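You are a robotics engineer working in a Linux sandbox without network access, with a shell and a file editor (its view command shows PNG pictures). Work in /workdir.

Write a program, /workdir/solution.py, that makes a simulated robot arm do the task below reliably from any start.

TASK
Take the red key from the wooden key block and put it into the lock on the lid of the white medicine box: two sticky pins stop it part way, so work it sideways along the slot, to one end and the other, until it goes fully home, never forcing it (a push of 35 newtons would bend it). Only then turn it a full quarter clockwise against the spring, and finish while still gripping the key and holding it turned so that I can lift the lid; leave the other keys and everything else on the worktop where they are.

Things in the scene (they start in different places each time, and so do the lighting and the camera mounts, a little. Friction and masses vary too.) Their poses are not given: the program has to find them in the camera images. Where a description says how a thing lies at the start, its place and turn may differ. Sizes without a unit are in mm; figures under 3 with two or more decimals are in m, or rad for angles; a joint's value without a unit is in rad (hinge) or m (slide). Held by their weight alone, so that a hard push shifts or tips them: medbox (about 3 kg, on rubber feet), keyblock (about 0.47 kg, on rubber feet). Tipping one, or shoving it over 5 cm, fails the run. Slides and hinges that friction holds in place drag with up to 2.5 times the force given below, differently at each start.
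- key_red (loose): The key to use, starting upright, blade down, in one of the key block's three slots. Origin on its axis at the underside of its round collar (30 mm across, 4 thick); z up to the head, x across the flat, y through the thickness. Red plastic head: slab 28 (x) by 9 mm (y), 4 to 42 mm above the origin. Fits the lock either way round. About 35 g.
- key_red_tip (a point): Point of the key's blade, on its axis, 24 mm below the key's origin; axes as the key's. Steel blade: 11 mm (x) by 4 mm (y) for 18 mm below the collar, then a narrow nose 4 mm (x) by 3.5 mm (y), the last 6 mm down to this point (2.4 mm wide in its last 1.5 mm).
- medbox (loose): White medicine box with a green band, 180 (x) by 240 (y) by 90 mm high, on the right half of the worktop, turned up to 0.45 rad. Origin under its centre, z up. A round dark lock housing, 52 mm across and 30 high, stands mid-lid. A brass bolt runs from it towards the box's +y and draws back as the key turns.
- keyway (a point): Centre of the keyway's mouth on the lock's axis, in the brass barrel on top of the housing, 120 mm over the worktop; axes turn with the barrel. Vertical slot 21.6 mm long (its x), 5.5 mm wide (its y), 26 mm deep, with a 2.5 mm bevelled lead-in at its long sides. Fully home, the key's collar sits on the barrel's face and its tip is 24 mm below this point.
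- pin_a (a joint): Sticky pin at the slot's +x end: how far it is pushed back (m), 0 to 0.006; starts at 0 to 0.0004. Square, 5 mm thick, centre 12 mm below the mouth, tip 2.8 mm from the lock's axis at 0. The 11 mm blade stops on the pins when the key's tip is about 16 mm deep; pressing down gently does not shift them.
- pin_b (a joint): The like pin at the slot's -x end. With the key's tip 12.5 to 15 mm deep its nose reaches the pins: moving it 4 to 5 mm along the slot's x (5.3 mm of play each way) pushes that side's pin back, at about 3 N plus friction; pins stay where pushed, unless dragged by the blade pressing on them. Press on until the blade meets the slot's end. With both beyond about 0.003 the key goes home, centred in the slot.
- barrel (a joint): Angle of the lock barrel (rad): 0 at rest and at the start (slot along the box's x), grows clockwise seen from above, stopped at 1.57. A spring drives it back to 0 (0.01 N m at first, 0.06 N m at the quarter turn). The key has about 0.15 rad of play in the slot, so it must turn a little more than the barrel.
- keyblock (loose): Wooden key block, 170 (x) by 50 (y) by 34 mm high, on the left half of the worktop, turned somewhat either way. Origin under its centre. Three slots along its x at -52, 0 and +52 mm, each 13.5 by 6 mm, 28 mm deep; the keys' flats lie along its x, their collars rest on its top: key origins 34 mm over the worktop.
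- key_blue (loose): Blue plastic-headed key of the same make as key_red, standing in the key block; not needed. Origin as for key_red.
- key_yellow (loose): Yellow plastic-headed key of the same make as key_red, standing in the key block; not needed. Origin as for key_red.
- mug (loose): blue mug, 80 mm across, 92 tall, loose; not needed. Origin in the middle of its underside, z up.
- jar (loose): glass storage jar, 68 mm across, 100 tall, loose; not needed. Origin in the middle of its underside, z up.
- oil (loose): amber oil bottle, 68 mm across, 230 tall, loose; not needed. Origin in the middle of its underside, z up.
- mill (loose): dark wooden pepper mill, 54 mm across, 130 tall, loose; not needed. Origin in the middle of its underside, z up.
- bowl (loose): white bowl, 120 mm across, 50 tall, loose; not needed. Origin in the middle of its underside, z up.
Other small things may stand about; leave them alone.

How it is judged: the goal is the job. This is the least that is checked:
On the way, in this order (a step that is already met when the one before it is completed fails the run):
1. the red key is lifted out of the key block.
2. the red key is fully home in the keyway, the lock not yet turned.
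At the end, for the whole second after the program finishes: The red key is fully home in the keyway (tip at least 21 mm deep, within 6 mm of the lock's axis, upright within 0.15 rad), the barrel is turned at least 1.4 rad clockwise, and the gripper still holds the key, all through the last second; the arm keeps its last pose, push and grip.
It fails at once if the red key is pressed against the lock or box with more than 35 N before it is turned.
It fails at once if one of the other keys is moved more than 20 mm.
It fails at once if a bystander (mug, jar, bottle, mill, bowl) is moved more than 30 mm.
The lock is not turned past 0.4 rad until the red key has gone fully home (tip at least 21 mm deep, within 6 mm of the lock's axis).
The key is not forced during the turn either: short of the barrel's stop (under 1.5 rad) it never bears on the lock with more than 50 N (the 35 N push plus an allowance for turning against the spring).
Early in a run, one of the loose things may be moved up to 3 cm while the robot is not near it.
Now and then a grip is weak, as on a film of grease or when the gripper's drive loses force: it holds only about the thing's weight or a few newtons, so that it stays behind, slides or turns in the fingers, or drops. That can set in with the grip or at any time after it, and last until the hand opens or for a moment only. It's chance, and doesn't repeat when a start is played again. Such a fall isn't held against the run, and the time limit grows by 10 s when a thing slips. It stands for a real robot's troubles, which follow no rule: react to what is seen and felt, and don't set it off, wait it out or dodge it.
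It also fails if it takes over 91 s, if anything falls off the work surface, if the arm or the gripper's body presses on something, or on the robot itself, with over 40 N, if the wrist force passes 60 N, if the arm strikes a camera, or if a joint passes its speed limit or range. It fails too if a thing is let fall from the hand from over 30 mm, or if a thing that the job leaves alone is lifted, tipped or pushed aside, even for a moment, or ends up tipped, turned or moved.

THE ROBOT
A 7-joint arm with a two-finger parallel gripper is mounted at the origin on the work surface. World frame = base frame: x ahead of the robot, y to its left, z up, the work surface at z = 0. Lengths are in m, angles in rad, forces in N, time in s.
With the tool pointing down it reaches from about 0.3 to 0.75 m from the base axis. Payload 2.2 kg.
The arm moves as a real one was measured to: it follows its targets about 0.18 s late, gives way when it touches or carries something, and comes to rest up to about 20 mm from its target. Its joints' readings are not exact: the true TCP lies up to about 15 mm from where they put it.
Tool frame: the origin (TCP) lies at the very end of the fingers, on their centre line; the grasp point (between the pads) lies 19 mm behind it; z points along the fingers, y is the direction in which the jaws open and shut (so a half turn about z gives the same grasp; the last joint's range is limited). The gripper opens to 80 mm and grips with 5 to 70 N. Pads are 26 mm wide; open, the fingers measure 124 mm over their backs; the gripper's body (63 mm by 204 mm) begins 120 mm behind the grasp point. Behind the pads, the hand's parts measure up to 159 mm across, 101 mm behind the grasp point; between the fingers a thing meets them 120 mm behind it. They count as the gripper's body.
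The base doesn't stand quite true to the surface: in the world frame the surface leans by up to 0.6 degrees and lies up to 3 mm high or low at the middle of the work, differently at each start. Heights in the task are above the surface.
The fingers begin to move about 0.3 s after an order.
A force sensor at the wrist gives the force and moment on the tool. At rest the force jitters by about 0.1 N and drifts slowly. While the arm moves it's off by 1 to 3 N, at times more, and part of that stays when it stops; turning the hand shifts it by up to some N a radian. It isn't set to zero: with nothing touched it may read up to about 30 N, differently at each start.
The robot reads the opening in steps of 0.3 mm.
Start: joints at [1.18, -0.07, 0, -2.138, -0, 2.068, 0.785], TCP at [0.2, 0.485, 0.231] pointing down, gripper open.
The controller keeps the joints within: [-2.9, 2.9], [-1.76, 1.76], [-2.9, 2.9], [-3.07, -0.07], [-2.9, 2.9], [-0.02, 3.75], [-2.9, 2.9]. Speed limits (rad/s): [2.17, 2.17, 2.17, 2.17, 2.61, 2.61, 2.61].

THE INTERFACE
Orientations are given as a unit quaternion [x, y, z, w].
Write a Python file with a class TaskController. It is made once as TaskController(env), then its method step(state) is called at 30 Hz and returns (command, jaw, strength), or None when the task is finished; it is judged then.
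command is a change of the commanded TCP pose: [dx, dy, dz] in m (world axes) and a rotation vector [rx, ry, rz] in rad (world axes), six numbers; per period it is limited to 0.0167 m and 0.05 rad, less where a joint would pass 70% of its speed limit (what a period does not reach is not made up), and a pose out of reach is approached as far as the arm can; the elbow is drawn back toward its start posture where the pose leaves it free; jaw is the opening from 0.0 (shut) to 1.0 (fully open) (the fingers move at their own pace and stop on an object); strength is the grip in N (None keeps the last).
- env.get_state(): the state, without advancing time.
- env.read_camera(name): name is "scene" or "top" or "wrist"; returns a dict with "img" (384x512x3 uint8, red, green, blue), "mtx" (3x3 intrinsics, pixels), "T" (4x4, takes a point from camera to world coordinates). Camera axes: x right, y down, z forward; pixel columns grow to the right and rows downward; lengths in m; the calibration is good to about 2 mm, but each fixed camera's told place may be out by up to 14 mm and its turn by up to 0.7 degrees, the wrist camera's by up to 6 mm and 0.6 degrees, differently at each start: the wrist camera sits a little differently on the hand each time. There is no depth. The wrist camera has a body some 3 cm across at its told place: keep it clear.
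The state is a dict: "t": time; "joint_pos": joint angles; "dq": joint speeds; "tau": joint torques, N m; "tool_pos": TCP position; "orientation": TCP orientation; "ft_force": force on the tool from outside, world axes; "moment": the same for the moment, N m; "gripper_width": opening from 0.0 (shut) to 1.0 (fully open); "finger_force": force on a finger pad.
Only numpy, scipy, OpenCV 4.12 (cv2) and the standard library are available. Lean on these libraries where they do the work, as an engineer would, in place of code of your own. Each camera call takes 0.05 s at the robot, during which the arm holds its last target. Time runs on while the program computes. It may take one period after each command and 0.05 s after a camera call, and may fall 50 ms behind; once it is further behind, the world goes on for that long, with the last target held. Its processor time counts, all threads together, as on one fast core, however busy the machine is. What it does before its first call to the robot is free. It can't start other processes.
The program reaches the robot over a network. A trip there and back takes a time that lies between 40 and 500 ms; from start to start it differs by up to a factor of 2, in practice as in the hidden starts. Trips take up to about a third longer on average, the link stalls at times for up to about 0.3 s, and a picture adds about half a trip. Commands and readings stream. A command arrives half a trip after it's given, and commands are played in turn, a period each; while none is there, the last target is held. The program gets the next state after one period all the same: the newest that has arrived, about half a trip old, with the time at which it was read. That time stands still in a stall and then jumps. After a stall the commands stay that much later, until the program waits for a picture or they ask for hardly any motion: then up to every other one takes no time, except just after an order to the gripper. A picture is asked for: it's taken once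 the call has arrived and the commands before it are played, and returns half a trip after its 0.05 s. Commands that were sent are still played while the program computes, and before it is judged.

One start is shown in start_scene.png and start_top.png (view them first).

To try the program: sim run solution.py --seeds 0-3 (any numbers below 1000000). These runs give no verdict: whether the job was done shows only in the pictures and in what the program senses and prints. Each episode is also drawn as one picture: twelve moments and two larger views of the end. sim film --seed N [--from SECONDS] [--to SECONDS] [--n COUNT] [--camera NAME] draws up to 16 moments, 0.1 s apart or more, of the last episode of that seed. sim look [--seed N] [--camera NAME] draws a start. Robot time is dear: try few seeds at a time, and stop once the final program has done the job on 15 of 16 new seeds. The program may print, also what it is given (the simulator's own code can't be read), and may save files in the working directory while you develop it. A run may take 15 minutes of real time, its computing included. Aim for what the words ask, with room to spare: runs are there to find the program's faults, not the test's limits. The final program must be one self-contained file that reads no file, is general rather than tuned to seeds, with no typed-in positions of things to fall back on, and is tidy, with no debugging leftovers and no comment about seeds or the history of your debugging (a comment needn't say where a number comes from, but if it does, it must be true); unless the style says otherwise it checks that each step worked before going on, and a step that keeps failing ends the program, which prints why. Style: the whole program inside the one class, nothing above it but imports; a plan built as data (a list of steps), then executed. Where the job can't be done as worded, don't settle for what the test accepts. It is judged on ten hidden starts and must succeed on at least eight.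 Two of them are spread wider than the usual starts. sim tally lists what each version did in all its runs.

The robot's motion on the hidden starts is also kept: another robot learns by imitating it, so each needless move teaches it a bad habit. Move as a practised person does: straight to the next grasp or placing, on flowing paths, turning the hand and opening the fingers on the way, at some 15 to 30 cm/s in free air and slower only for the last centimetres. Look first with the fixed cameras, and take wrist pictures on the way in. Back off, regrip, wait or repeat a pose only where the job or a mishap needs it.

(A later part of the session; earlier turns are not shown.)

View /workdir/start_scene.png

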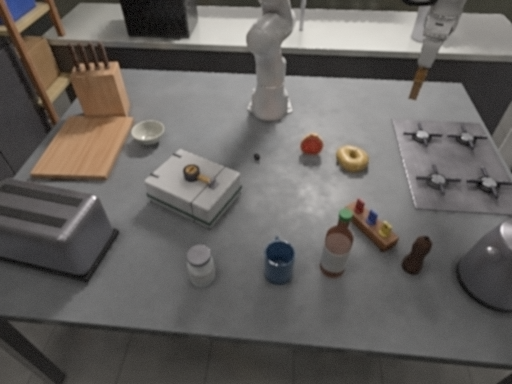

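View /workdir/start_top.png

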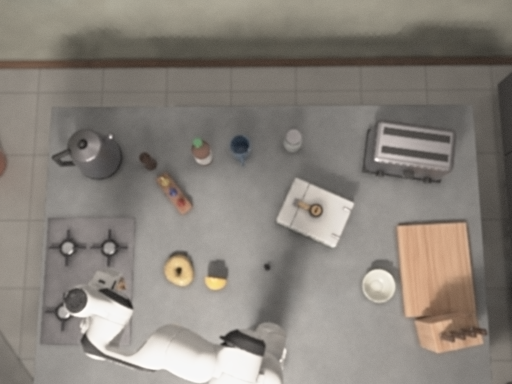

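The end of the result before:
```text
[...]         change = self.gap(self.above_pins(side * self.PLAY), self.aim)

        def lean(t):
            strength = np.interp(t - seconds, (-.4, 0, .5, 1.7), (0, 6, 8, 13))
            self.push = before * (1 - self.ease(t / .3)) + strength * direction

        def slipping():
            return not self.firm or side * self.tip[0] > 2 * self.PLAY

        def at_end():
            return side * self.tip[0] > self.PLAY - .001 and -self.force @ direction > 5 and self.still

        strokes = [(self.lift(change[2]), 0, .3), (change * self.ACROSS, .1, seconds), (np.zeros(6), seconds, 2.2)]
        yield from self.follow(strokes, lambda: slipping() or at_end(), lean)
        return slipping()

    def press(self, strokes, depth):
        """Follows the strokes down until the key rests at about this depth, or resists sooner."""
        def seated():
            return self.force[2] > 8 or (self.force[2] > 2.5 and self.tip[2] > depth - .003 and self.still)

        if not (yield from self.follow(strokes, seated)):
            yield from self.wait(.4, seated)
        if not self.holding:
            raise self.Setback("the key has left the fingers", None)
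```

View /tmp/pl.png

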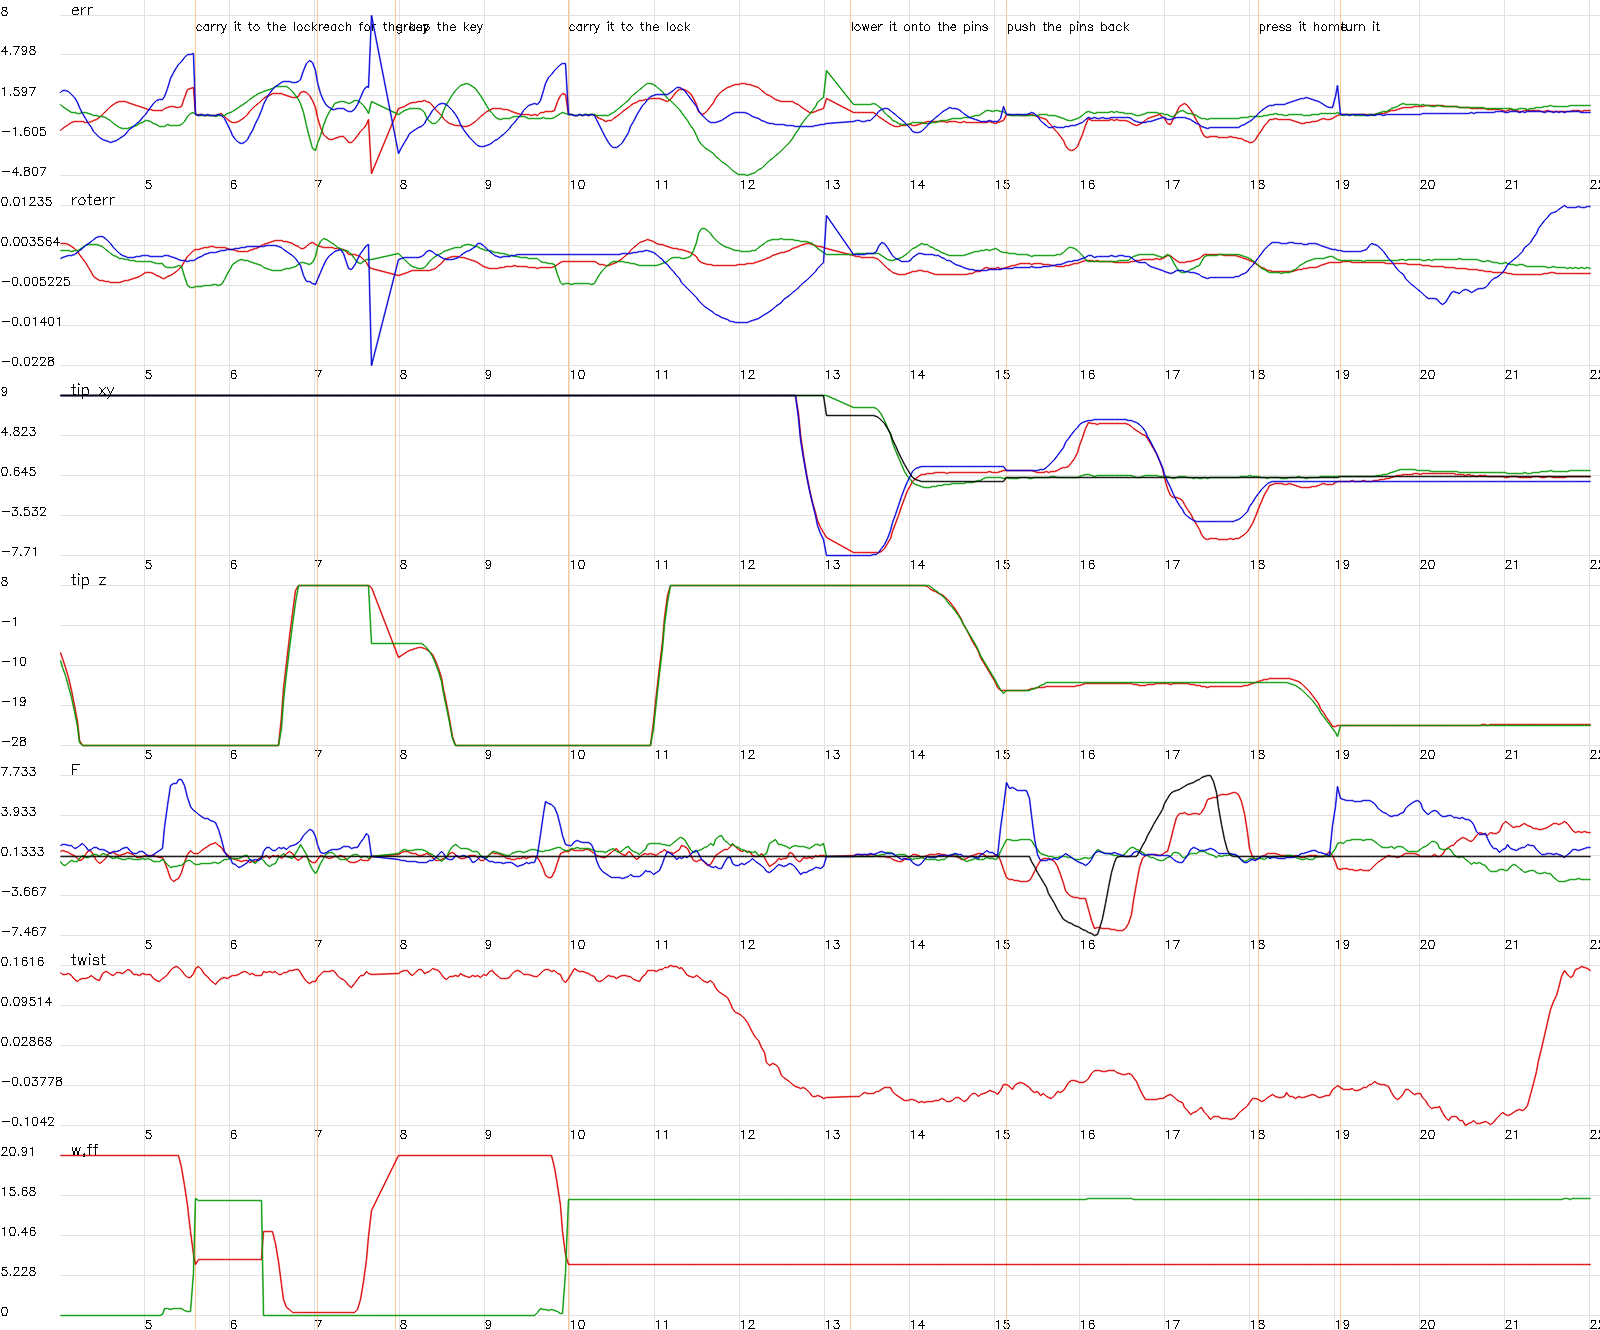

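```bash
cd /workdir && cat -n solution.py | sed -n 1,400p
```

```bash
cd /workdir && cat -n solution.py | sed -n 400,800p
```

```text
     1	import itertools
     2	from collections import Counter, deque
     3	
     4	import cv2
     5	import numpy as np
     6	from numpy.linalg import inv, norm
     7	from scipy.optimize import least_squares
     8	from scipy.spatial.transform import Rotation
     9	
    10	
    11	class TaskController:
    12	    """Takes the red key from its block, works it past the lock's pins, turns it and holds it.
    13	
    14	    Poses are 4x4 matrices in the frame of the arm's own readings. The steps of the plan are
    15	    generators: each sets a reference pose and a push, and yields once per control period.
    16	    """
    17	
    18	    class Setback(Exception):
    19	        """A step's check failed: why, and the step to go on from."""
    20	
    21	    RATE = 30
    22	    TRIES = 5
    23	    ACROSS, LEVEL = np.array([1, 1, 0, 1, 1, 1]), np.diag([1., 1., 0.])
    24	
    25	    # The arm: link parameters (a, d, alpha), and a model of how it follows its targets.
    26	    LINKS = ((0, .333, 0), (0, 0, -np.pi / 2), (0, .316, np.pi / 2), (.0825, 0, np.pi / 2),
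    27	             (-.0825, .384, -np.pi / 2), (0, 0, np.pi / 2), (.088, 0, np.pi / 2))
    28	    START_JOINTS = (1.18, -.07, 0, -2.138, 0, 2.068, .785)
    29	    JOINT_SPEEDS = np.array([2.17, 2.17, 2.17, 2.17, 2.61, 2.61, 2.61])
    30	    WRIST_RANGE = 2.86
    31	    OVERREACH = .002  # coming down on a thing, the hand ends about this much further out than the camera puts it
    32	    SPRINGS = np.diag([40, 30, 50, 25, 35, 25, 10]), np.diag([400] * 3 + [15] * 3)  # joints, flange
    33	    DAMPERS = np.diag([4, 6, 5, 5, 3, 2, 1]), np.diag([37] * 3 + [2] * 3)
    34	    INERTIAS = np.diag([.5, .9, .5, .2, .1, .1, .1]), np.diag([4.5] * 3 + [.01] * 3)
    35	    FRICTION = .9 * np.array([1., 1.18, .75, 1., .8, .57, .5])
    36	    SAG = np.array([0, 3.5, 3.5, 2.6, 0, .5, 0])
    37	    ELBOW_RETURN = .025
    38	
    39	    # The hand
    40	    FULL_OPENING, APPROACH_OPENING = .08, .021
    41	    GRIP = 60
    42	
    43	    # The key and the lock
    44	    BLADE, COLLAR, HEAD_THICKNESS = .024, .004, .009
    45	    BLOCK_TOP, LOCK_TOP = .034, .12
    46	    PIN_STOP, HOME, PLAY, EASE_OFF = .0155, .02, .0053, .0018
    47	    KEY_TURN, MOST_TURN = 1.57 + .15, 2.
    48	
    49	    def __init__(self, env):
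    50	        self.env = env
    51	        self.plan = [
    52	            ("survey", self.survey),
    53	            ("reach for the key", self.reach_for_key),
    54	            ("grasp the key", self.grasp_key),
    55	            ("carry it to the lock", self.carry_key),
    56	            ("lower it onto the pins", self.lower_onto_pins),
    57	            ("push the pins back", self.push_pins_back),
    58	            ("press it home", self.press_home),
    59	            ("turn it", self.turn_key),
    60	        ]
    61	        self.collar = self.cylinder(.015, .0005, .0035)
    62	        self.head = self.slab((-.0137, .0137), (-.0042, .0042), (.002, .042), .003)
    63	        self.barrel, self.housing = self.cylinder(.01675, 0), self.cylinder(.026, 0, -.03)
    64	
    65	        self.joints = np.array(self.START_JOINTS, float)
    66	        self.commanded = self.kinematics(self.joints)[0]
    67	        self.rates, self.sliding = np.zeros(7), np.zeros(7)
    68	        self.error, self.trim, self.shortfall = np.zeros(6), np.zeros(6), 0.
    69	        self.push, self.steered = np.zeros(3), np.eye(3)
    70	        self.opening = self.FULL_OPENING
    71	        self.held = self.pose((0, 0, self.COLLAR), (np.pi, 0, 0))
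    72	        self.further_back, self.angles, self.moments = 0., [], []
    73	
    74	        self.state = env.get_state()
    75	        self.readings = deque([self.state], maxlen=3)
    76	        self.reference = self.hand
    77	        self.history = deque([self.reference] * 40, maxlen=40)
    78	        self.round_trip = self.lag = self.stalled = 0
    79	        self.picture_times = []
    80	        self.tare()
    81	        self.program = self.execute()
    82	
    83	    def step(self, state):
    84	        fresh = state["t"] > self.state["t"]
    85	        self.state = state
    86	        if fresh:
    87	            self.readings.append(state)
    88	        # After a stall of the link, commands stay that much later until the next picture.
    89	        self.stalled = 0 if fresh else self.stalled + 1
    90	        self.lag = min(max(self.lag, self.round_trip + self.stalled), self.history.maxlen - 5)
    91	        if next(self.program, "finished") == "finished":
    92	            return None
    93	        return self.servo(fresh), self.opening / self.FULL_OPENING, self.GRIP
    94	
    95	    def execute(self):
    96	        """Runs the plan, going back to the step that a setback names."""
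    97	        names = [name for name, _ in self.plan]
    98	        failures, index = Counter(), 0
    99	        while index < len(self.plan):
   100	            name, action = self.plan[index]
   101	            try:
   102	                yield from action()
   103	                index += 1
   104	            except self.Setback as setback:
   105	                reason, resume = setback.args
   106	                failures[name] += 1
   107	                if resume is None or failures[name] == self.TRIES:
   108	                    print(f"Giving up at '{name}': {reason}.")
   109	                    return
   110	                print(f"Setback at '{name}': {reason}; going on from '{resume}'.")
   111	                index = names.index(resume)
   112	        print("The key is home, turned and held.")
   113	
   114	    # ------------------------------------------------------------------ the steps
   115	
   116	    def survey(self):
   117	        """Finds the key and the box roughly from above, and where the wrist camera sits."""
   118	        top, wrist = self.picture("top"), self.picture("wrist")
   119	        self.key, self.lock = self.find_key_block(top), self.find_box(top)
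   120	        self.find_wrist_camera(wrist)
   121	        self.choose_sides(self.find_bottle(top))
   122	        yield
   123	
   124	    def choose_sides(self, bottle):
   125	        """Picks which way round to take and to insert the key: with least turning of the wrist,
   126	        room left for the quarter turn, and the wrist camera clear of the tall bottle."""
   127	        camera = inv(self.hand_in_camera @ self.held)
   128	        options = []
   129	        for key_side, lock_side in itertools.product((0, np.pi), repeat=2):
   130	            key, lock = self.moved(self.key, self.spin(key_side)), self.moved(self.lock, self.spin(lock_side))
   131	            at_key, at_lock = self.wrist_angle(key), self.wrist_angle(lock)
   132	            overrun = max(abs(at_key) + .08, .08 - at_lock, at_lock + self.KEY_TURN + .22) > self.WRIST_RANGE
   133	            crowding = max(.06 - norm((key @ camera)[:2, 3] - bottle), 0)
   134	            cost = abs(at_key - self.joints[6]) + abs(at_lock - at_key) + 100 * overrun + 500 * crowding
   135	            options.append((cost, key, lock, np.cos(lock_side)))
   136	        _, self.key, self.lock, self.bolt_side = min(options, key=lambda option: option[0])
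   137	
   138	    def reach_for_key(self):
   139	        """Flies to a little short of the key and above it, and looks."""
   140	        self.opening, self.steered = self.APPROACH_OPENING, np.eye(3)
   141	        yield from self.follow(self.flight(self.key @ self.pose((-.03 - self.further_back, 0, .11))))
   142	        seen = self.see_key(self.picture("wrist"))
   143	        if seen is None:
   144	            self.further_back += .035
   145	            raise self.Setback("the key is not in view", "reach for the key")
   146	        # Most of the top camera's error is the same at the box as here.
   147	        self.lock[:2, 3] += np.clip(seen[:2, 3] - self.key[:2, 3], -.025, .025)
   148	        seen[:2, 3] -= self.OVERREACH * seen[:2, 3] / norm(seen[:2, 3])
   149	        self.key, self.further_back = seen, 0.
   150	
   151	    def grasp_key(self):
   152	        """Comes down astride the head until the fingertips rest on the collar, and closes."""
   153	        change = self.gap(self.key, self.aim)
   154	        self.steered = self.LEVEL
   155	        if self.closed:
   156	            seconds = .3 + abs(change[2]) / .05
   157	            strokes = [(change + self.lift(-.003), 0, seconds)]
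   158	        else:
   159	            self.tare()
   160	            seconds = 1.75
   161	            strokes = [(change * self.ACROSS, 0, .8), (self.lift(change[2] + .016), 0, 1.25),
   162	                       (self.lift(-.019), .7, seconds - .7)]
   163	
   164	        def close_on_arrival(t):
   165	            if t > seconds - .35:
   166	                self.opening = 0
   167	
   168	        if (yield from self.follow(strokes, lambda: self.force[2] > 12, close_on_arrival)):
   169	            yield from self.open_fingers()
   170	            raise self.Setback("the fingers met something", "reach for the key")
   171	        yield from self.grip("reach for the key")
   172	        self.anchor()
   173	
   174	    def carry_key(self):
   175	        """Draws the key straight up, swings it over to a little short of the lock and looks at both."""
   176	        def from_block():
   177	            return norm(self.gap(self.aim, self.key)[:2])
   178	
   179	        def failing():
   180	            return not self.holding or (from_block() < .003 and not self.firm)
   181	
   182	        self.steered = np.eye(3)
   183	        view = self.lock @ self.pose((-.045 - self.further_back, 0, self.BLADE + .035))
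   184	        if (yield from self.follow(self.flight(view), failing)):
   185	            yield from self.wait(.3, lambda: self.still)
   186	            if self.holding:
   187	                raise self.Setback("the grip is weak", "grasp the key")
   188	            if from_block() < .15:
   189	                raise self.Setback("the key has stayed behind", "reach for the key")
   190	            raise self.Setback("the key has dropped on the way, and a lying key cannot be stood up again", None)
   191	        picture = self.picture("wrist")
   192	        seen = self.see_lock(picture)
   193	        if seen is None:
   194	            self.further_back += .035
   195	            raise self.Setback("the lock is not in view", "carry it to the lock")
   196	        self.lock, self.further_back = seen, 0.
   197	        self.see_held_key(picture)
   198	
   199	    def lower_onto_pins(self):
   200	        self.tare()
   201	        self.steered = self.LEVEL
   202	        change = self.gap(self.in_lock(0, -.008), self.aim)
   203	        seconds = .55 + norm(change[:2]) / .15
   204	        yield from self.press([(change * self.ACROSS, 0, seconds), (self.lift(change[2]), seconds - .7, .9),
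   205	                               (self.lift(-.03), seconds - .15, 1.6)], self.PIN_STOP)
   206	        if self.tip[2] < .005:
   207	            raise self.Setback("the key has missed the slot", "carry it to the lock")
   208	        self.doubtful = self.held[2, 3] > 2 * self.COLLAR or self.tip[2] < self.PIN_STOP - .003
   209	
   210	    def push_pins_back(self):
   211	        """Eases the blade off the pins, presses it to one end of the slot and the other, and centres it."""
   212	        if self.doubtful or not self.firm:
   213	            yield from self.reseat()
   214	            yield from self.grip(None)
   215	        middle, self.across, self.depth = self.tip
   216	        if self.depth > self.HOME:
   217	            return
   218	        self.held[0, 3] -= middle
   219	        self.anchor()
   220	        self.steered = np.eye(3) - self.LEVEL
   221	        # Away from the base first: the longer stroke then tends to dip, not to lift the nose out.
   222	        outward = np.sign(self.lock[:3, 0] @ self.lock[:3, 3])
   223	        ends = []
   224	        for side, seconds in ((outward, .7), (-outward, .9)):
   225	            self.doubtful = yield from self.press_to_end(side, seconds)
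   226	            if self.doubtful:
   227	                break
   228	            ends.append(self.tip[0])
   229	        else:
   230	            self.held[0, 3] -= np.mean(ends)
   231	        before = self.push
   232	
   233	        def relax(t):
   234	            self.push = before * (1 - self.ease(t / .3))
   235	
   236	        yield from self.follow([(self.gap(self.above_pins(0), self.aim), 0, .55)], during=relax)
   237	        if self.doubtful:
   238	            raise self.Setback("the key slips in the fingers", "push the pins back")
   239	
   240	    def press_home(self):
   241	        self.steered = np.outer(self.lock[:3, 0], self.lock[:3, 0])
   242	        yield from self.press([(self.lift(self.depth - self.BLADE - .008), 0, 1.1)], self.BLADE)
   243	        self.doubtful = self.tip[2] < self.HOME
   244	        if self.doubtful:
   245	            raise self.Setback("the key is not home", "push the pins back")
   246	
   247	    def turn_key(self):
   248	        """Turns clockwise, leaning lightly on the collar, until the barrel's stop is felt."""
   249	        self.anchor()
   250	        self.steered, self.push = np.zeros((3, 3)), np.array([0, 0, -3.5])
   251	        yield from self.grip(None)
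   252	
   253	        def at_stop():
   254	            # The moment's zero drifts as the hand turns, so only a rise above its trend counts.
   255	            angle = max([self.turned] + self.angles[-1:])
   256	            self.angles.append(angle)
   257	            self.moments.append(self.mean("moment")[2])
   258	            long_ago, lately = np.interp((angle - .5, angle - .2), self.angles, self.moments)
   259	            rise = self.moments[-1] - lately - (lately - long_ago) * 2 / 3
   260	            return rise > (.12 if angle > self.KEY_TURN + .08 else .25)
   261	
   262	        left = min(self.MOST_TURN - self.turned, self.WRIST_RANGE - self.state["joint_pos"][6])
   263	        quick = np.clip(self.KEY_TURN - .07 - self.turned, 0, left)
   264	        seconds = .3 + quick / .87
   265	        strokes = [(self.spin(-quick), 0, seconds), (self.spin(quick - left), max(seconds - 1.2, 0), 2.2)]
   266	        felt = yield from self.follow(strokes, lambda: not self.firm or at_stop())
   267	        yield from self.wait(.5, lambda: not self.firm)
   268	        if not self.firm:
   269	            raise self.Setback("the grip is weak", "turn it")
   270	        if self.turned < self.KEY_TURN or self.tip[2] < self.HOME or not (felt or at_stop()):
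   271	            raise self.Setback("the barrel's stop was not felt where it should be", None)
   272	
   273	    # ------------------------------------------------------------------ parts of steps
   274	
   275	    def grip(self, otherwise):
   276	        """Waits for the closing fingers, and takes a fresh hold for as long as the grip is weak."""
   277	        for _ in range(self.TRIES):
   278	            yield from self.wait(1.5, lambda: self.closed)
   279	            yield from self.wait(.2, lambda: self.firm)
   280	            if self.firm:
   281	                return
   282	            if not self.holding:
   283	                break
   284	            yield from self.reseat()
   285	        yield from self.open_fingers()
   286	        raise self.Setback("the fingers do not get a firm hold of the key", otherwise)
   287	
   288	    def open_fingers(self):
   289	        self.opening = self.APPROACH_OPENING
   290	        yield from self.wait(1.5, lambda: self.width > .016)
   291	
   292	    def reseat(self):
   293	        """Lets go of the key where it stands, sets the fingertips on its collar and orders them shut."""
   294	        yield from self.open_fingers()
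   295	        if not self.push.any():
   296	            yield from self.follow([(self.lift(-.04), 0, 2.)], lambda: self.force[2] > 2)
   297	        self.held[2, 3], self.opening = self.COLLAR, 0
   298	
   299	    def above_pins(self, along):
   300	        return self.in_lock(along, self.depth - self.EASE_OFF, self.across)
   301	
   302	    def press_to_end(self, side, seconds):
   303	        """Moves along the slot, leaning ever harder on its pin until the end is felt; returns whether the key slipped."""
   304	        direction, before = side * self.lock[:3, 0], self.push
   305	        change = self.gap(self.above_pins(side * self.PLAY), self.aim)
   306	
   307	        def lean(t):
   308	            strength = np.interp(t - seconds, (-.4, 0, .5, 1.7), (0, 6, 8, 13))
   309	            self.push = before * (1 - self.ease(t / .3)) + strength * direction
   310	
   311	        def slipping():
   312	            return not self.firm or side * self.tip[0] > 2 * self.PLAY
   313	
   314	        def at_end():
   315	            return side * self.tip[0] > self.PLAY - .001 and -self.force @ direction > 5 and self.still
   316	
   317	        strokes = [(self.lift(change[2]), 0, .3), (change * self.ACROSS, .1, seconds), (np.zeros(6), seconds, 2.2)]
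   318	        yield from self.follow(strokes, lambda: slipping() or at_end(), lean)
   319	        return slipping()
   320	
   321	    def press(self, strokes, depth):
   322	        """Follows the strokes down until the key rests at about this depth, or resists sooner."""
   323	        def seated():
   324	            return self.force[2] > 8 or (self.force[2] > 2.5 and self.tip[2] > depth - .003 and self.still)
   325	
   326	        if not (yield from self.follow(strokes, seated)):
   327	            yield from self.wait(.4, seated)
   328	        if not self.holding:
   329	            raise self.Setback("the key has left the fingers", None)
   330	
   331	    # ------------------------------------------------------------------ what is felt
   332	
   333	    @property
   334	    def hand(self):
   335	        return self.pose(self.state["tool_pos"], Rotation.from_quat(self.state["orientation"]).as_rotvec())
   336	
   337	    @property
   338	    def tip(self):
   339	        """The key's tip: along the slot, across it, and deep."""
   340	        return (inv(self.lock) @ self.hand @ self.held @ (0, 0, -self.BLADE, 1))[:3] * (1, 1, -1)
   341	
   342	    @property
   343	    def turned(self):
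   344	        """How far the key is turned clockwise from the slot's direction at rest."""
   345	        return self.gap(self.lock, self.hand @ self.held)[5]
   346	
   347	    @property
   348	    def width(self):
   349	        return self.state["gripper_width"] * self.FULL_OPENING
   350	
   351	    @property
   352	    def closed(self):
   353	        return self.width < .012
   354	
   355	    @property
   356	    def holding(self):
   357	        return self.width > .005
   358	
   359	    @property
   360	    def firm(self):
   361	        return self.holding and self.closed and self.state["finger_force"] > .5 * self.GRIP
   362	
   363	    @property
   364	    def still(self):
   365	        first, last = self.readings[0], self.readings[-1]
   366	        return norm(last["tool_pos"] - first["tool_pos"]) < .003 * (last["t"] - first["t"])
   367	
   368	    @property
   369	    def force(self):
   370	        return self.mean("ft_force") - self.zero_force
   371	
   372	    def mean(self, name):
   373	        return np.mean([reading[name] for reading in self.readings], axis=0)
   374	
   375	    def tare(self):
   376	        self.zero_force = self.mean("ft_force")
   377	
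   378	    # ------------------------------------------------------------------ motion
   379	
   380	    @property
   381	    def aim(self):
   382	        """The reference pose of the key in the hand."""
   383	        return self.reference @ self.held
   384	
   385	    @aim.setter
   386	    def aim(self, pose):
   387	        self.reference = pose @ inv(self.held)
   388	
   389	    def in_lock(self, along, depth, across=0.):
   390	        """The pose of the upright key with its tip at this place in the keyway."""
   391	        return self.lock @ self.pose((along, across, self.BLADE - depth))
   392	
   393	    @staticmethod
   394	    def lift(height):
   395	        return np.array([0, 0, height, 0, 0, 0])
   396	
   397	    @staticmethod
   398	    def spin(angle):
   399	        return np.array([0, 0, 0, 0, 0, angle])
   400
```

```text
   400	
   401	    @staticmethod
   402	    def ease(u):
   403	        u = min(max(u, 0), 1)
   404	        return u ** 3 * (10 - 15 * u + 6 * u * u)
   405	
   406	    def wrist_angle(self, key):
   407	        """About what the last joint reads when the hand holds an upright key at this pose."""
   408	        angle = self.START_JOINTS[6] + np.arctan2(key[1, 3], key[0, 3]) - np.arctan2(key[1, 0], key[0, 0])
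   409	        return (angle + np.pi) % (2 * np.pi) - np.pi
   410	
   411	    def flight(self, key):
   412	        """Strokes to this pose of the key: up first or down last, turning as the last joint's range allows."""
   413	        change = self.gap(key, self.aim)
   414	        if abs(change[5] + self.wrist_angle(key) - self.wrist_angle(self.aim)) > np.pi:
   415	            change[3:] *= 1 - 2 * np.pi / norm(change[3:])
   416	        seconds = max(.5 + norm(change[:3]) / .25, .1 + norm(change[3:]) / .75)
   417	        if change[2] > .01:
   418	            return [(self.lift(change[2]), 0, 1.35), (change * self.ACROSS, .55, seconds)]
   419	        return [(change * self.ACROSS, 0, seconds), (self.lift(change[2]), .25 * seconds, .75 * seconds)]
   420	
   421	    def follow(self, strokes, until=lambda: False, during=lambda t: None):
   422	        """Plays overlapping strokes (change, start, duration); returns whether `until` cut them short."""
   423	        origin, end = self.aim, max(start + span for _, start, span in strokes)
   424	        t, pace, braking = 0., 1., 0.
   425	        while t < end:
   426	            if not braking and until():
   427	                braking = .12 / (norm(self.rates) + 1e-3)
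   428	            pace -= braking
   429	            if pace <= 0:
   430	                break
   431	            t += pace / self.RATE
   432	            self.aim = self.moved(origin, sum(change * self.ease((t - start) / span) for change, start, span in strokes))
   433	            during(t)
   434	            yield
   435	        return braking > 0
   436	
   437	    def wait(self, seconds, until):
   438	        for _ in range(int(seconds * self.RATE)):
   439	            if until():
   440	                return
   441	            yield
   442	
   443	    def anchor(self):
   444	        """Puts the reference where the hand is."""
   445	        self.reference = self.moved(self.reference, self.gap(self.hand, self.reference) * (1, 1, 1, 0, 0, 0))
   446	        self.history.extend([self.reference] * self.history.maxlen)
   447	        self.shortfall = 0.
   448	
   449	    def servo(self, fresh):
   450	        """The command that makes the soft, sticky arm follow the reference and give the push."""
   451	        tool, jacobian, flange = self.kinematics(self.joints)
   452	        inverse = np.linalg.pinv(jacobian)
   453	        springs, dampers, inertias = (at_joints + flange.T @ at_flange @ flange
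   454	                                      for at_joints, at_flange in (self.SPRINGS, self.DAMPERS, self.INERTIAS))
   455	        elbow = (np.eye(7) - inverse @ jacobian)[:, 2] * -self.joints[2] * self.ELBOW_RETURN
   456	        rates = (inverse @ self.gap(self.reference, self.history[-1]) + elbow) * self.RATE
   457	        speeding = np.clip((rates - self.rates) * self.RATE / 2, -2, 2)
   458	        self.rates += (rates - self.rates) / 2
   459	        self.history.append(self.reference)
   460	
   461	        if fresh:
   462	            self.error = self.gap(self.history[-1 - self.lag], self.hand)
   463	            self.shortfall = min(max(self.error[2], -self.force[2] / 500), 0) * (1 - self.steered[2, 2])
   464	            self.error[:3] = self.steered @ self.error[:3]
   465	            lately = self.gap(self.reference, self.history[-4 - self.lag])
   466	            calm = 1 / (1 + (norm(lately[:3]) / .02) ** 2 + (norm(lately[3:]) / .05) ** 2)
   467	            limit = np.array([.004] * 3 + [.015] * 3)
   468	            self.trim += .7 * calm / self.RATE * np.clip(self.error, -limit / 2, limit / 2)
   469	            self.trim = np.clip(self.trim, -limit, limit)
   470	        self.sliding += (np.clip(rates / .005 + inverse @ self.error / .004, -1, 1) - self.sliding) / 2
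   471	
   472	        lever = (self.aim @ (0, 0, -self.BLADE / 2, 1))[:3] - self.reference[:3, 3]
   473	        torque = (self.SAG * flange[2] + self.FRICTION * self.sliding + dampers @ rates + inertias @ speeding
   474	                  + jacobian.T @ np.r_[self.push, np.cross(lever, self.push)])
   475	        # Held up from below, the arm's springs would also push sideways: keep their upright part only.
   476	        compliance = jacobian @ np.linalg.solve(springs, jacobian.T)
   477	        skew = (compliance[:, 2] / compliance[2, 2] - self.lift(1)) * self.shortfall
   478	        target = self.moved(self.reference, skew + jacobian @ np.linalg.solve(springs, torque) + self.trim)
   479	        command = self.gap(target, self.commanded)
   480	        command /= max(1, norm(command[:3]) / .016, norm(command[3:]) / .049,
   481	                       np.max(abs(inverse @ command + elbow) * self.RATE / (.66 * self.JOINT_SPEEDS)))
   482	        self.commanded = self.moved(self.commanded, command)
   483	        self.joints = self.joints + inverse @ self.gap(self.commanded, tool) + elbow
   484	        return command
   485	
   486	    def kinematics(self, joints):
   487	        """The TCP pose and the Jacobians of the TCP and of the flange."""
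   488	        T, axes, origins = np.eye(4), [], []
   489	        for (a, d, alpha), angle in zip(self.LINKS, joints):
   490	            T = T @ self.pose((a, 0, 0), (alpha, 0, 0)) @ self.pose((0, 0, d), (0, 0, angle))
   491	            axes.append(T[:3, 2])
   492	            origins.append(T[:3, 3])
   493	        tool, flange = T @ self.pose((0, 0, .3123), (0, 0, -.785)), T @ self.pose((0, 0, .107))
   494	        return tool, *(np.hstack([np.cross(axes, end[:3, 3] - origins), axes]).T for end in (tool, flange))
   495	
   496	    # ------------------------------------------------------------------ the view from above
   497	
   498	    def picture(self, camera):
   499	        asked = self.state["t"]
   500	        picture = self.env.read_camera(camera)
   501	        self.state = self.env.get_state()
   502	        self.picture_times.append(self.state["t"] - asked)
   503	        self.lag = self.round_trip = int(np.median(self.picture_times) * self.RATE)
   504	        self.readings.append(self.state)
   505	        self.history.extend([self.reference] * self.history.maxlen)
   506	        return picture
   507	
   508	    def plan_view(self, picture, corner, size, height, cell):
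   509	        """Lab colours of a grid of points on a level plane, and the points."""
   510	        i, j = np.mgrid[:int(size[0] / cell), :int(size[1] / cell)]
   511	        points = np.dstack([corner[0] + i * cell, corner[1] + j * cell, np.full(i.shape, height)])
   512	        colours = self.sample(picture["img"], self.pixels(picture["mtx"], inv(picture["T"]), points))
   513	        return cv2.cvtColor(colours.astype(np.float32) / 255, cv2.COLOR_RGB2Lab), points
   514	
   515	    @staticmethod
   516	    def best_rectangle(field, bonus, cell, half, margin, yaws):
   517	        """Contrast, cell and turn of the rectangle that stands out most from its surroundings."""
   518	        reach = int((np.hypot(*half) + 1.5 * margin) / cell)
   519	        x, y = np.mgrid[-reach:reach + 1, -reach:reach + 1] * cell
   520	        found = []
   521	        for yaw in yaws:
   522	            c, s = np.cos(yaw), np.sin(yaw)
   523	            outside = np.maximum(abs(c * x + s * y) - half[0], abs(c * y - s * x) - half[1])
   524	            core = np.clip(.5 - outside / cell, 0, 1)
   525	            rim = np.clip(.5 - (outside - margin) / cell, 0, 1) - core
   526	            _, contrast, _, at = cv2.minMaxLoc(cv2.filter2D(field, -1, core / core.sum() - rim / rim.sum()) + bonus)
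   527	            found.append((contrast, at[::-1], yaw))
   528	        return max(found)
   529	
   530	    def find_key_block(self, picture):
   531	        """The red key's rough pose: the reddest slot of the coloured 170 by 50 mm bar that holds the blue key."""
   532	        lab, points = self.plan_view(picture, (.2, -.12), (.64, .68), .04, .004)
   533	        chroma = lab[..., 1:] - np.median(lab[..., 1:], axis=(0, 1))
   534	        coloured = np.clip(norm(chroma, axis=2) / 14, 0, 1)
   535	        violet = cv2.blur(np.clip(np.minimum(chroma[..., 0], -chroma[..., 1]) / 4, 0, 1), (3, 3))
   536	        near_blue_key = cv2.dilate(violet, cv2.getStructuringElement(cv2.MORPH_ELLIPSE, (31, 31)))
   537	        contrast, at, yaw = self.best_rectangle(coloured, .3 * near_blue_key, .004, (.085, .025), .015, np.arange(-1.5, 1.6, .1))
   538	        if contrast < .5:
   539	            raise self.Setback("the key block is not to be seen", "survey")
   540	        slots = np.outer((-.052, 0, .052), (np.cos(yaw), np.sin(yaw)))
   541	        redness = self.sample(cv2.GaussianBlur(chroma[..., 0], (0, 0), 1.5), (at + slots / .004)[None, :, ::-1])
   542	        return self.pose((*points[at][:2] + slots[np.argmax(redness)], self.BLOCK_TOP), (0, 0, yaw))
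   543	
   544	    def find_box(self, picture):
   545	        """The keyway's rough pose: the brass in the middle of the white 180 by 240 mm lid."""
   546	        lab, points = self.plan_view(picture, (.2, -.6), (.7, .8), .09, .005)
   547	        lab -= np.median(lab, axis=(0, 1))
   548	        white = np.clip((lab[..., 0] - 2 * norm(lab[..., 1:], axis=2)) / 12, 0, 1)
   549	        at_brass = cv2.dilate(cv2.blur(np.clip(lab[..., 2] / 10, 0, 1), (3, 3)), np.ones((7, 7)))
   550	        contrast, at, yaw = self.best_rectangle(white, .3 * at_brass, .005, (.09, .12), .02, np.arange(-.9, .91, .075))
   551	        if contrast < .45:
   552	            raise self.Setback("the box is not to be seen", "survey")
   553	        return self.pose((*points[at][:2], self.LOCK_TOP), (0, 0, yaw))
   554	
   555	    def find_bottle(self, picture):
   556	        """Where the tall bottle's green cap is."""
   557	        lab, points = self.plan_view(picture, (.2, -.2), (.7, .8), .225, .004)
   558	        return points[cv2.minMaxLoc(cv2.GaussianBlur(lab[..., 1], (0, 0), 1.5))[2][::-1]][:2]
   559	
   560	    # ------------------------------------------------------------------ the view from the wrist
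   561	
   562	    def find_wrist_camera(self, picture):
   563	        """Corrects the wrist camera's told place by where it sees the fingertips."""
   564	        r, g, b = self.channels(picture)
   565	        warmth = (r - b) / (r + g + b + 30)
   566	        brown = np.clip((warmth - np.median(warmth[::4, ::4])) / .08, 0, 1)
   567	        told, spread = inv(picture["T"]) @ self.hand, (.01, .01, .01, 0, 0, 0)
   568	        rough, _ = self.fit(picture, brown, told, [(finger, False) for finger in self.fingers()], spread, 20)
   569	        roots = np.indices(r.shape)[0] > self.pixels(picture["mtx"], rough, np.array([0, 0, -.045]))[1]
   570	        seen, share = self.fit(picture, (r - b) / 30, rough, [(finger, roots) for finger in self.fingers()], spread)
   571	        if share < .3:
   572	            raise self.Setback("the fingers are not to be seen", "survey")
   573	        self.hand_in_camera, self.camera_fix = seen, told @ inv(seen)
   574	
   575	    def see_key(self, picture):
   576	        """The pose of the red key standing near where it is expected, or None."""
   577	        camera = picture["T"] @ self.camera_fix
   578	        r, g, b = self.channels(picture)
   579	        fingers = self.cover(picture, self.hand_in_camera, self.fingers(), 3)
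   580	        seen, share = self.fit(picture, np.clip(r - 2 * g + b, 0, None) / 80, inv(camera) @ self.key,
   581	                               [(self.collar, fingers, self.head), (self.head, fingers, self.collar)],
   582	                               (.05, .05, .02, 0, 0, .05), 130)
   583	        plausible = abs((camera @ seen)[2, 3] - self.BLOCK_TOP) < .025
   584	        return camera @ seen if share > .6 and plausible and self.in_view(picture, seen, fingers) else None
   585	
   586	    def in_view(self, picture, T, hidden):
   587	        return not self.sample(hidden.astype(np.uint8), self.pixels(picture["mtx"], T, np.zeros((1, 1, 3)))).any()
   588	
   589	    def see_held_key(self, picture):
   590	        """Refines the key's place in the hand by the rim of its collar, which shows past the fingertips."""
   591	        housing = self.cover(picture, inv(picture["T"] @ self.camera_fix) @ self.lock, [self.housing], 2)
   592	        parts = [(self.collar, housing | self.cover(picture, self.hand_in_camera, self.fingers(), 1))]
   593	        dark = -self.channels(picture)[1] / 100
   594	        fits = [self.fit(picture, dark, self.hand_in_camera @ self.held @ self.pose((0, 0, -slid)), parts,
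   595	                         (.004, 0, .02, 0, 0, 0)) for slid in (0, .012, .024)]
   596	        seen, share = max(fits, key=lambda fit: fit[1])
   597	        if share > .6 and (inv(self.hand_in_camera) @ seen)[2, 3] < self.COLLAR + .008:
   598	            # The rim tells depth poorly: short of a clear slide, the collar is still at the fingertips.
   599	            along = (inv(self.hand_in_camera) @ seen)[0, 3]
   600	            guess = self.hand_in_camera @ self.pose((along, 0, self.COLLAR)) @ self.pose(rotvec=(np.pi, 0, 0))
   601	            seen, share = self.fit(picture, dark, guess, parts, (.004, .0005, 0, 0, 0, 0))
   602	        if share > .6:
   603	            self.held = inv(self.hand_in_camera) @ seen
   604	
   605	    def see_lock(self, picture):
   606	        """The keyway's pose, or None: its place from the round brass barrel, its turn from the bolt."""
   607	        camera = picture["T"] @ self.camera_fix
   608	        r, _, b = self.channels(picture)
   609	        hidden = (self.cover(picture, self.hand_in_camera, self.fingers(), 3)
   610	                  | self.cover(picture, self.hand_in_camera @ self.held, [self.collar, self.head], 3))
   611	        brass = np.clip(r - b, 0, 60) / 60 * ~hidden
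   612	        seen, _ = self.fit(picture, brass, inv(camera) @ self.lock, [(self.barrel, hidden)], (.05, .05, .02, 0, 0, 0), 150)
   613	        seen, share = self.fit(picture, (2 * r - b) / 150, seen, [(self.barrel, hidden)], (.01, .01, .02, 0, 0, 0))
   614	        if share < .7 or abs((camera @ seen)[2, 3] - self.LOCK_TOP) > .025 or not self.in_view(picture, seen, hidden):
   615	            return None
   616	        angles, radii = np.meshgrid(np.arange(-.5, .5, .01), self.bolt_side * np.arange(.034, .07, .002))
   617	        rays = np.dstack([-radii * np.sin(angles), radii * np.cos(angles), np.full(radii.shape, -.014)])
   618	        profile = self.sample(brass, self.pixels(picture["mtx"], seen, rays)).mean(axis=0)
   619	        bolt = np.clip(profile - (profile.max() + profile.min()) / 2, 0, None)
   620	        return camera @ seen @ self.pose(rotvec=(0, 0, np.average(angles[0], weights=bolt + 1e-9)))
   621	
   622	    def fit(self, picture, field, guess, parts, spread, search=0):
   623	        """Moves a body's pose in the camera until its outline lies where `field` falls off.
   624	
   625	        A part is (convex solid, mask of hidden pixels, solids of the body that overlap it);
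   626	        `spread` is how far the guess may be out along and about the body's axes, and `search`
   627	        how many pixels. Returns the pose and the share of the outline that was matched.
   628	        """
   629	        mtx, spread = picture["mtx"], np.array(spread, float)
   630	        free = spread > 0
   631	
   632	        def placed(x):
   633	            change = np.zeros(6)
   634	            change[free] = x * spread[free]
   635	            return start @ self.pose(change[:3], change[3:])
   636	
   637	        def outline(T, masked=True):
   638	            return np.vstack([self.outline(mtx, T, solid, self.cover(picture, T, others, 1) | (hidden & masked))
   639	                              for solid, hidden, *others in parts])
   640	
   641	        def misses(x):
   642	            return np.sum((self.pixels(mtx, placed(x), rim[:, :3]) - edges) * rim[:, 3:], axis=1)
   643	
   644	        start, x = guess.copy(), np.zeros(free.sum())
   645	        if search and len(rim := outline(guess, masked=False)):
   646	            shift = self.best_shift(field, self.pixels(mtx, guess, rim[:, :3]), rim[:, 3:], search)
   647	            start[:2, 3] += shift * start[2, 3] / mtx[0, 0]
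   648	        for reach in (5, 3, 2, 2):
   649	            visible = outline(placed(x))
   650	            if len(visible) < 12:
   651	                return guess, 0.
   652	            edges, found = self.nearest_edges(field, self.pixels(mtx, placed(x), visible[:, :3]), visible[:, 3:], reach)
   653	            rim, edges = visible[found], edges[found]
   654	            weights = 1 / np.hypot(1, 4 * misses(x) / reach) if reach < 5 else 1
   655	            x = least_squares(lambda x: np.r_[weights * misses(x), x], x, method="lm").x
   656	        return placed(x), np.sum(abs(misses(x)) < 1) / len(visible)
   657	
   658	    def outline(self, mtx, T, solid, hidden):
   659	        """Rows of (point of the solid, outward direction in the picture) along its visible outline."""
   660	        corners = self.pixels(mtx, T, solid)
   661	        ring = cv2.convexHull(corners.astype(np.float32), returnPoints=False)[:, 0]
   662	        ring = np.r_[ring, ring[0]]
   663	        sides = np.diff(corners[ring], axis=0)
   664	        lengths = norm(sides, axis=1)
   665	        marks = np.r_[0, np.cumsum(lengths)]
   666	        stations = np.arange(0, marks[-1], 1.5)
   667	        side = np.searchsorted(marks, stations, side="right") - 1
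   668	        points = np.column_stack([np.interp(stations, marks, values) for values in solid[ring].T])
   669	        u, v = np.round(self.pixels(mtx, T, points)).astype(int).T
   670	        visible = (u > 3) & (u < hidden.shape[1] - 4) & (v > 3) & (v < hidden.shape[0] - 4)
   671	        visible[visible] = ~hidden[v[visible], u[visible]]
   672	        return np.c_[points, sides[side, ::-1] * (1, -1) / lengths[side, None]][visible]
   673	
   674	    @staticmethod
   675	    def best_shift(field, pixels, normals, search):
   676	        """The shift at which `field` is most above, just inside an outline, what it is just outside."""
   677	        low, high = pixels.min(axis=0).astype(int) - 4, pixels.max(axis=0).astype(int) + 5
   678	        stencil = np.zeros((high - low)[::-1], np.float32)
   679	        for sign in (1, -1):
   680	            u, v = np.round(pixels - 2 * sign * normals - low).astype(int).T
   681	            np.add.at(stencil, (v, u), sign)
   682	        window = cv2.warpAffine(field.astype(np.float32), np.c_[np.eye(2), search - low], tuple(high - low + 2 * search),
   683	                                borderMode=cv2.BORDER_REPLICATE)
   684	        return np.array(cv2.minMaxLoc(cv2.matchTemplate(window, stencil, cv2.TM_CCORR))[3]) - search
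   685	
   686	    def nearest_edges(self, field, pixels, normals, reach):
   687	        """Where `field` falls most steeply along each normal, and whether that is a clear edge."""
   688	        offsets = np.arange(-reach - 1, reach + 1.1, .5)
   689	        profiles = self.sample(field, pixels[:, None] + offsets[:, None] * normals[:, None])
   690	        falls = profiles[:, :-2] - profiles[:, 2:]
   691	        steepest = np.argmax(falls[:, 1:-1], axis=1) + 1
   692	        before, peak, after = (falls[np.arange(len(falls)), steepest + k] for k in (-1, 0, 1))
   693	        offset = offsets[steepest + 1] + .25 * (after - before) / np.maximum(2 * peak - before - after, 1e-6)
   694	        clear = (peak >= np.maximum(before, after)) & (peak > max(.35 * np.percentile(peak, 75), .04))
   695	        return pixels + offset[:, None] * normals, clear
   696	
   697	    def cover(self, picture, T, solids, margin):
   698	        """The mask of the pixels that convex solids cover, widened by a margin."""
   699	        mask = np.zeros(picture["img"].shape[:2], np.uint8)
   700	        for solid in solids:
   701	            cv2.fillConvexPoly(mask, cv2.convexHull(np.round(self.pixels(picture["mtx"], T, solid)).astype(np.int32)), 1)
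   702	        return cv2.dilate(mask, np.ones((2 * margin + 1,) * 2, np.uint8)) > 0
   703	
   704	    @staticmethod
   705	    def channels(picture):
   706	        return cv2.split(cv2.GaussianBlur(picture["img"].astype(np.float32), (0, 0), .7))
   707	
   708	    @staticmethod
   709	    def sample(image, pixels):
   710	        return cv2.remap(image, pixels.astype(np.float32), None, cv2.INTER_LINEAR, borderMode=cv2.BORDER_REPLICATE)
   711	
   712	    # ------------------------------------------------------------------ geometry
   713	
   714	    def fingers(self):
   715	        """The two fingers as wedges in the tool frame, the one further from the camera first."""
   716	        half = self.state["gripper_width"] * self.FULL_OPENING / 2
   717	        section = ((0, 0), (.0015, 0), (0, -.1), (.0505, -.1))
   718	        return [np.array([(x, side * (half + y), z) for x in (-.0125, .0125) for y, z in section]) for side in (-1, 1)]
   719	
   720	    @staticmethod
   721	    def cylinder(radius, *heights):
   722	        angles = np.linspace(0, 2 * np.pi, 48, endpoint=False)
   723	        return np.array([(radius * np.cos(a), radius * np.sin(a), z) for z in heights for a in angles])
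   724	
   725	    @staticmethod
   726	    def slab(xs, ys, zs, rounding):
   727	        core = np.array(list(itertools.product(*[(low + rounding, high - rounding) for low, high in (xs, ys, zs)])))
   728	        ball = np.array([d for d in itertools.product((-1, 0, 1), repeat=3) if any(d)])
   729	        return (core[:, None] + rounding * ball / norm(ball, axis=1, keepdims=True)).reshape(-1, 3)
   730	
   731	    @staticmethod
   732	    def pixels(mtx, T, points):
   733	        rays = (points @ T[:3, :3].T + T[:3, 3]) @ mtx.T
   734	        return rays[..., :2] / rays[..., 2:]
   735	
   736	    @staticmethod
   737	    def pose(position=(0, 0, 0), rotvec=(0, 0, 0)):
   738	        T = np.eye(4)
   739	        T[:3, :3] = cv2.Rodrigues(np.array(rotvec, float))[0]
   740	        T[:3, 3] = position
   741	        return T
   742	
   743	    @staticmethod
   744	    def gap(a, b):
   745	        """The shift and turn, in world axes, that take pose b to pose a."""
   746	        return np.r_[a[:3, 3] - b[:3, 3], Rotation.from_matrix(a[:3, :3] @ b[:3, :3].T).as_rotvec()]
   747	
   748	    def moved(self, T, change):
   749	        result = self.pose(T[:3, 3] + change[:3], change[3:])
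   750	        result[:3, :3] = result[:3, :3] @ T[:3, :3]
   751	        return result
```

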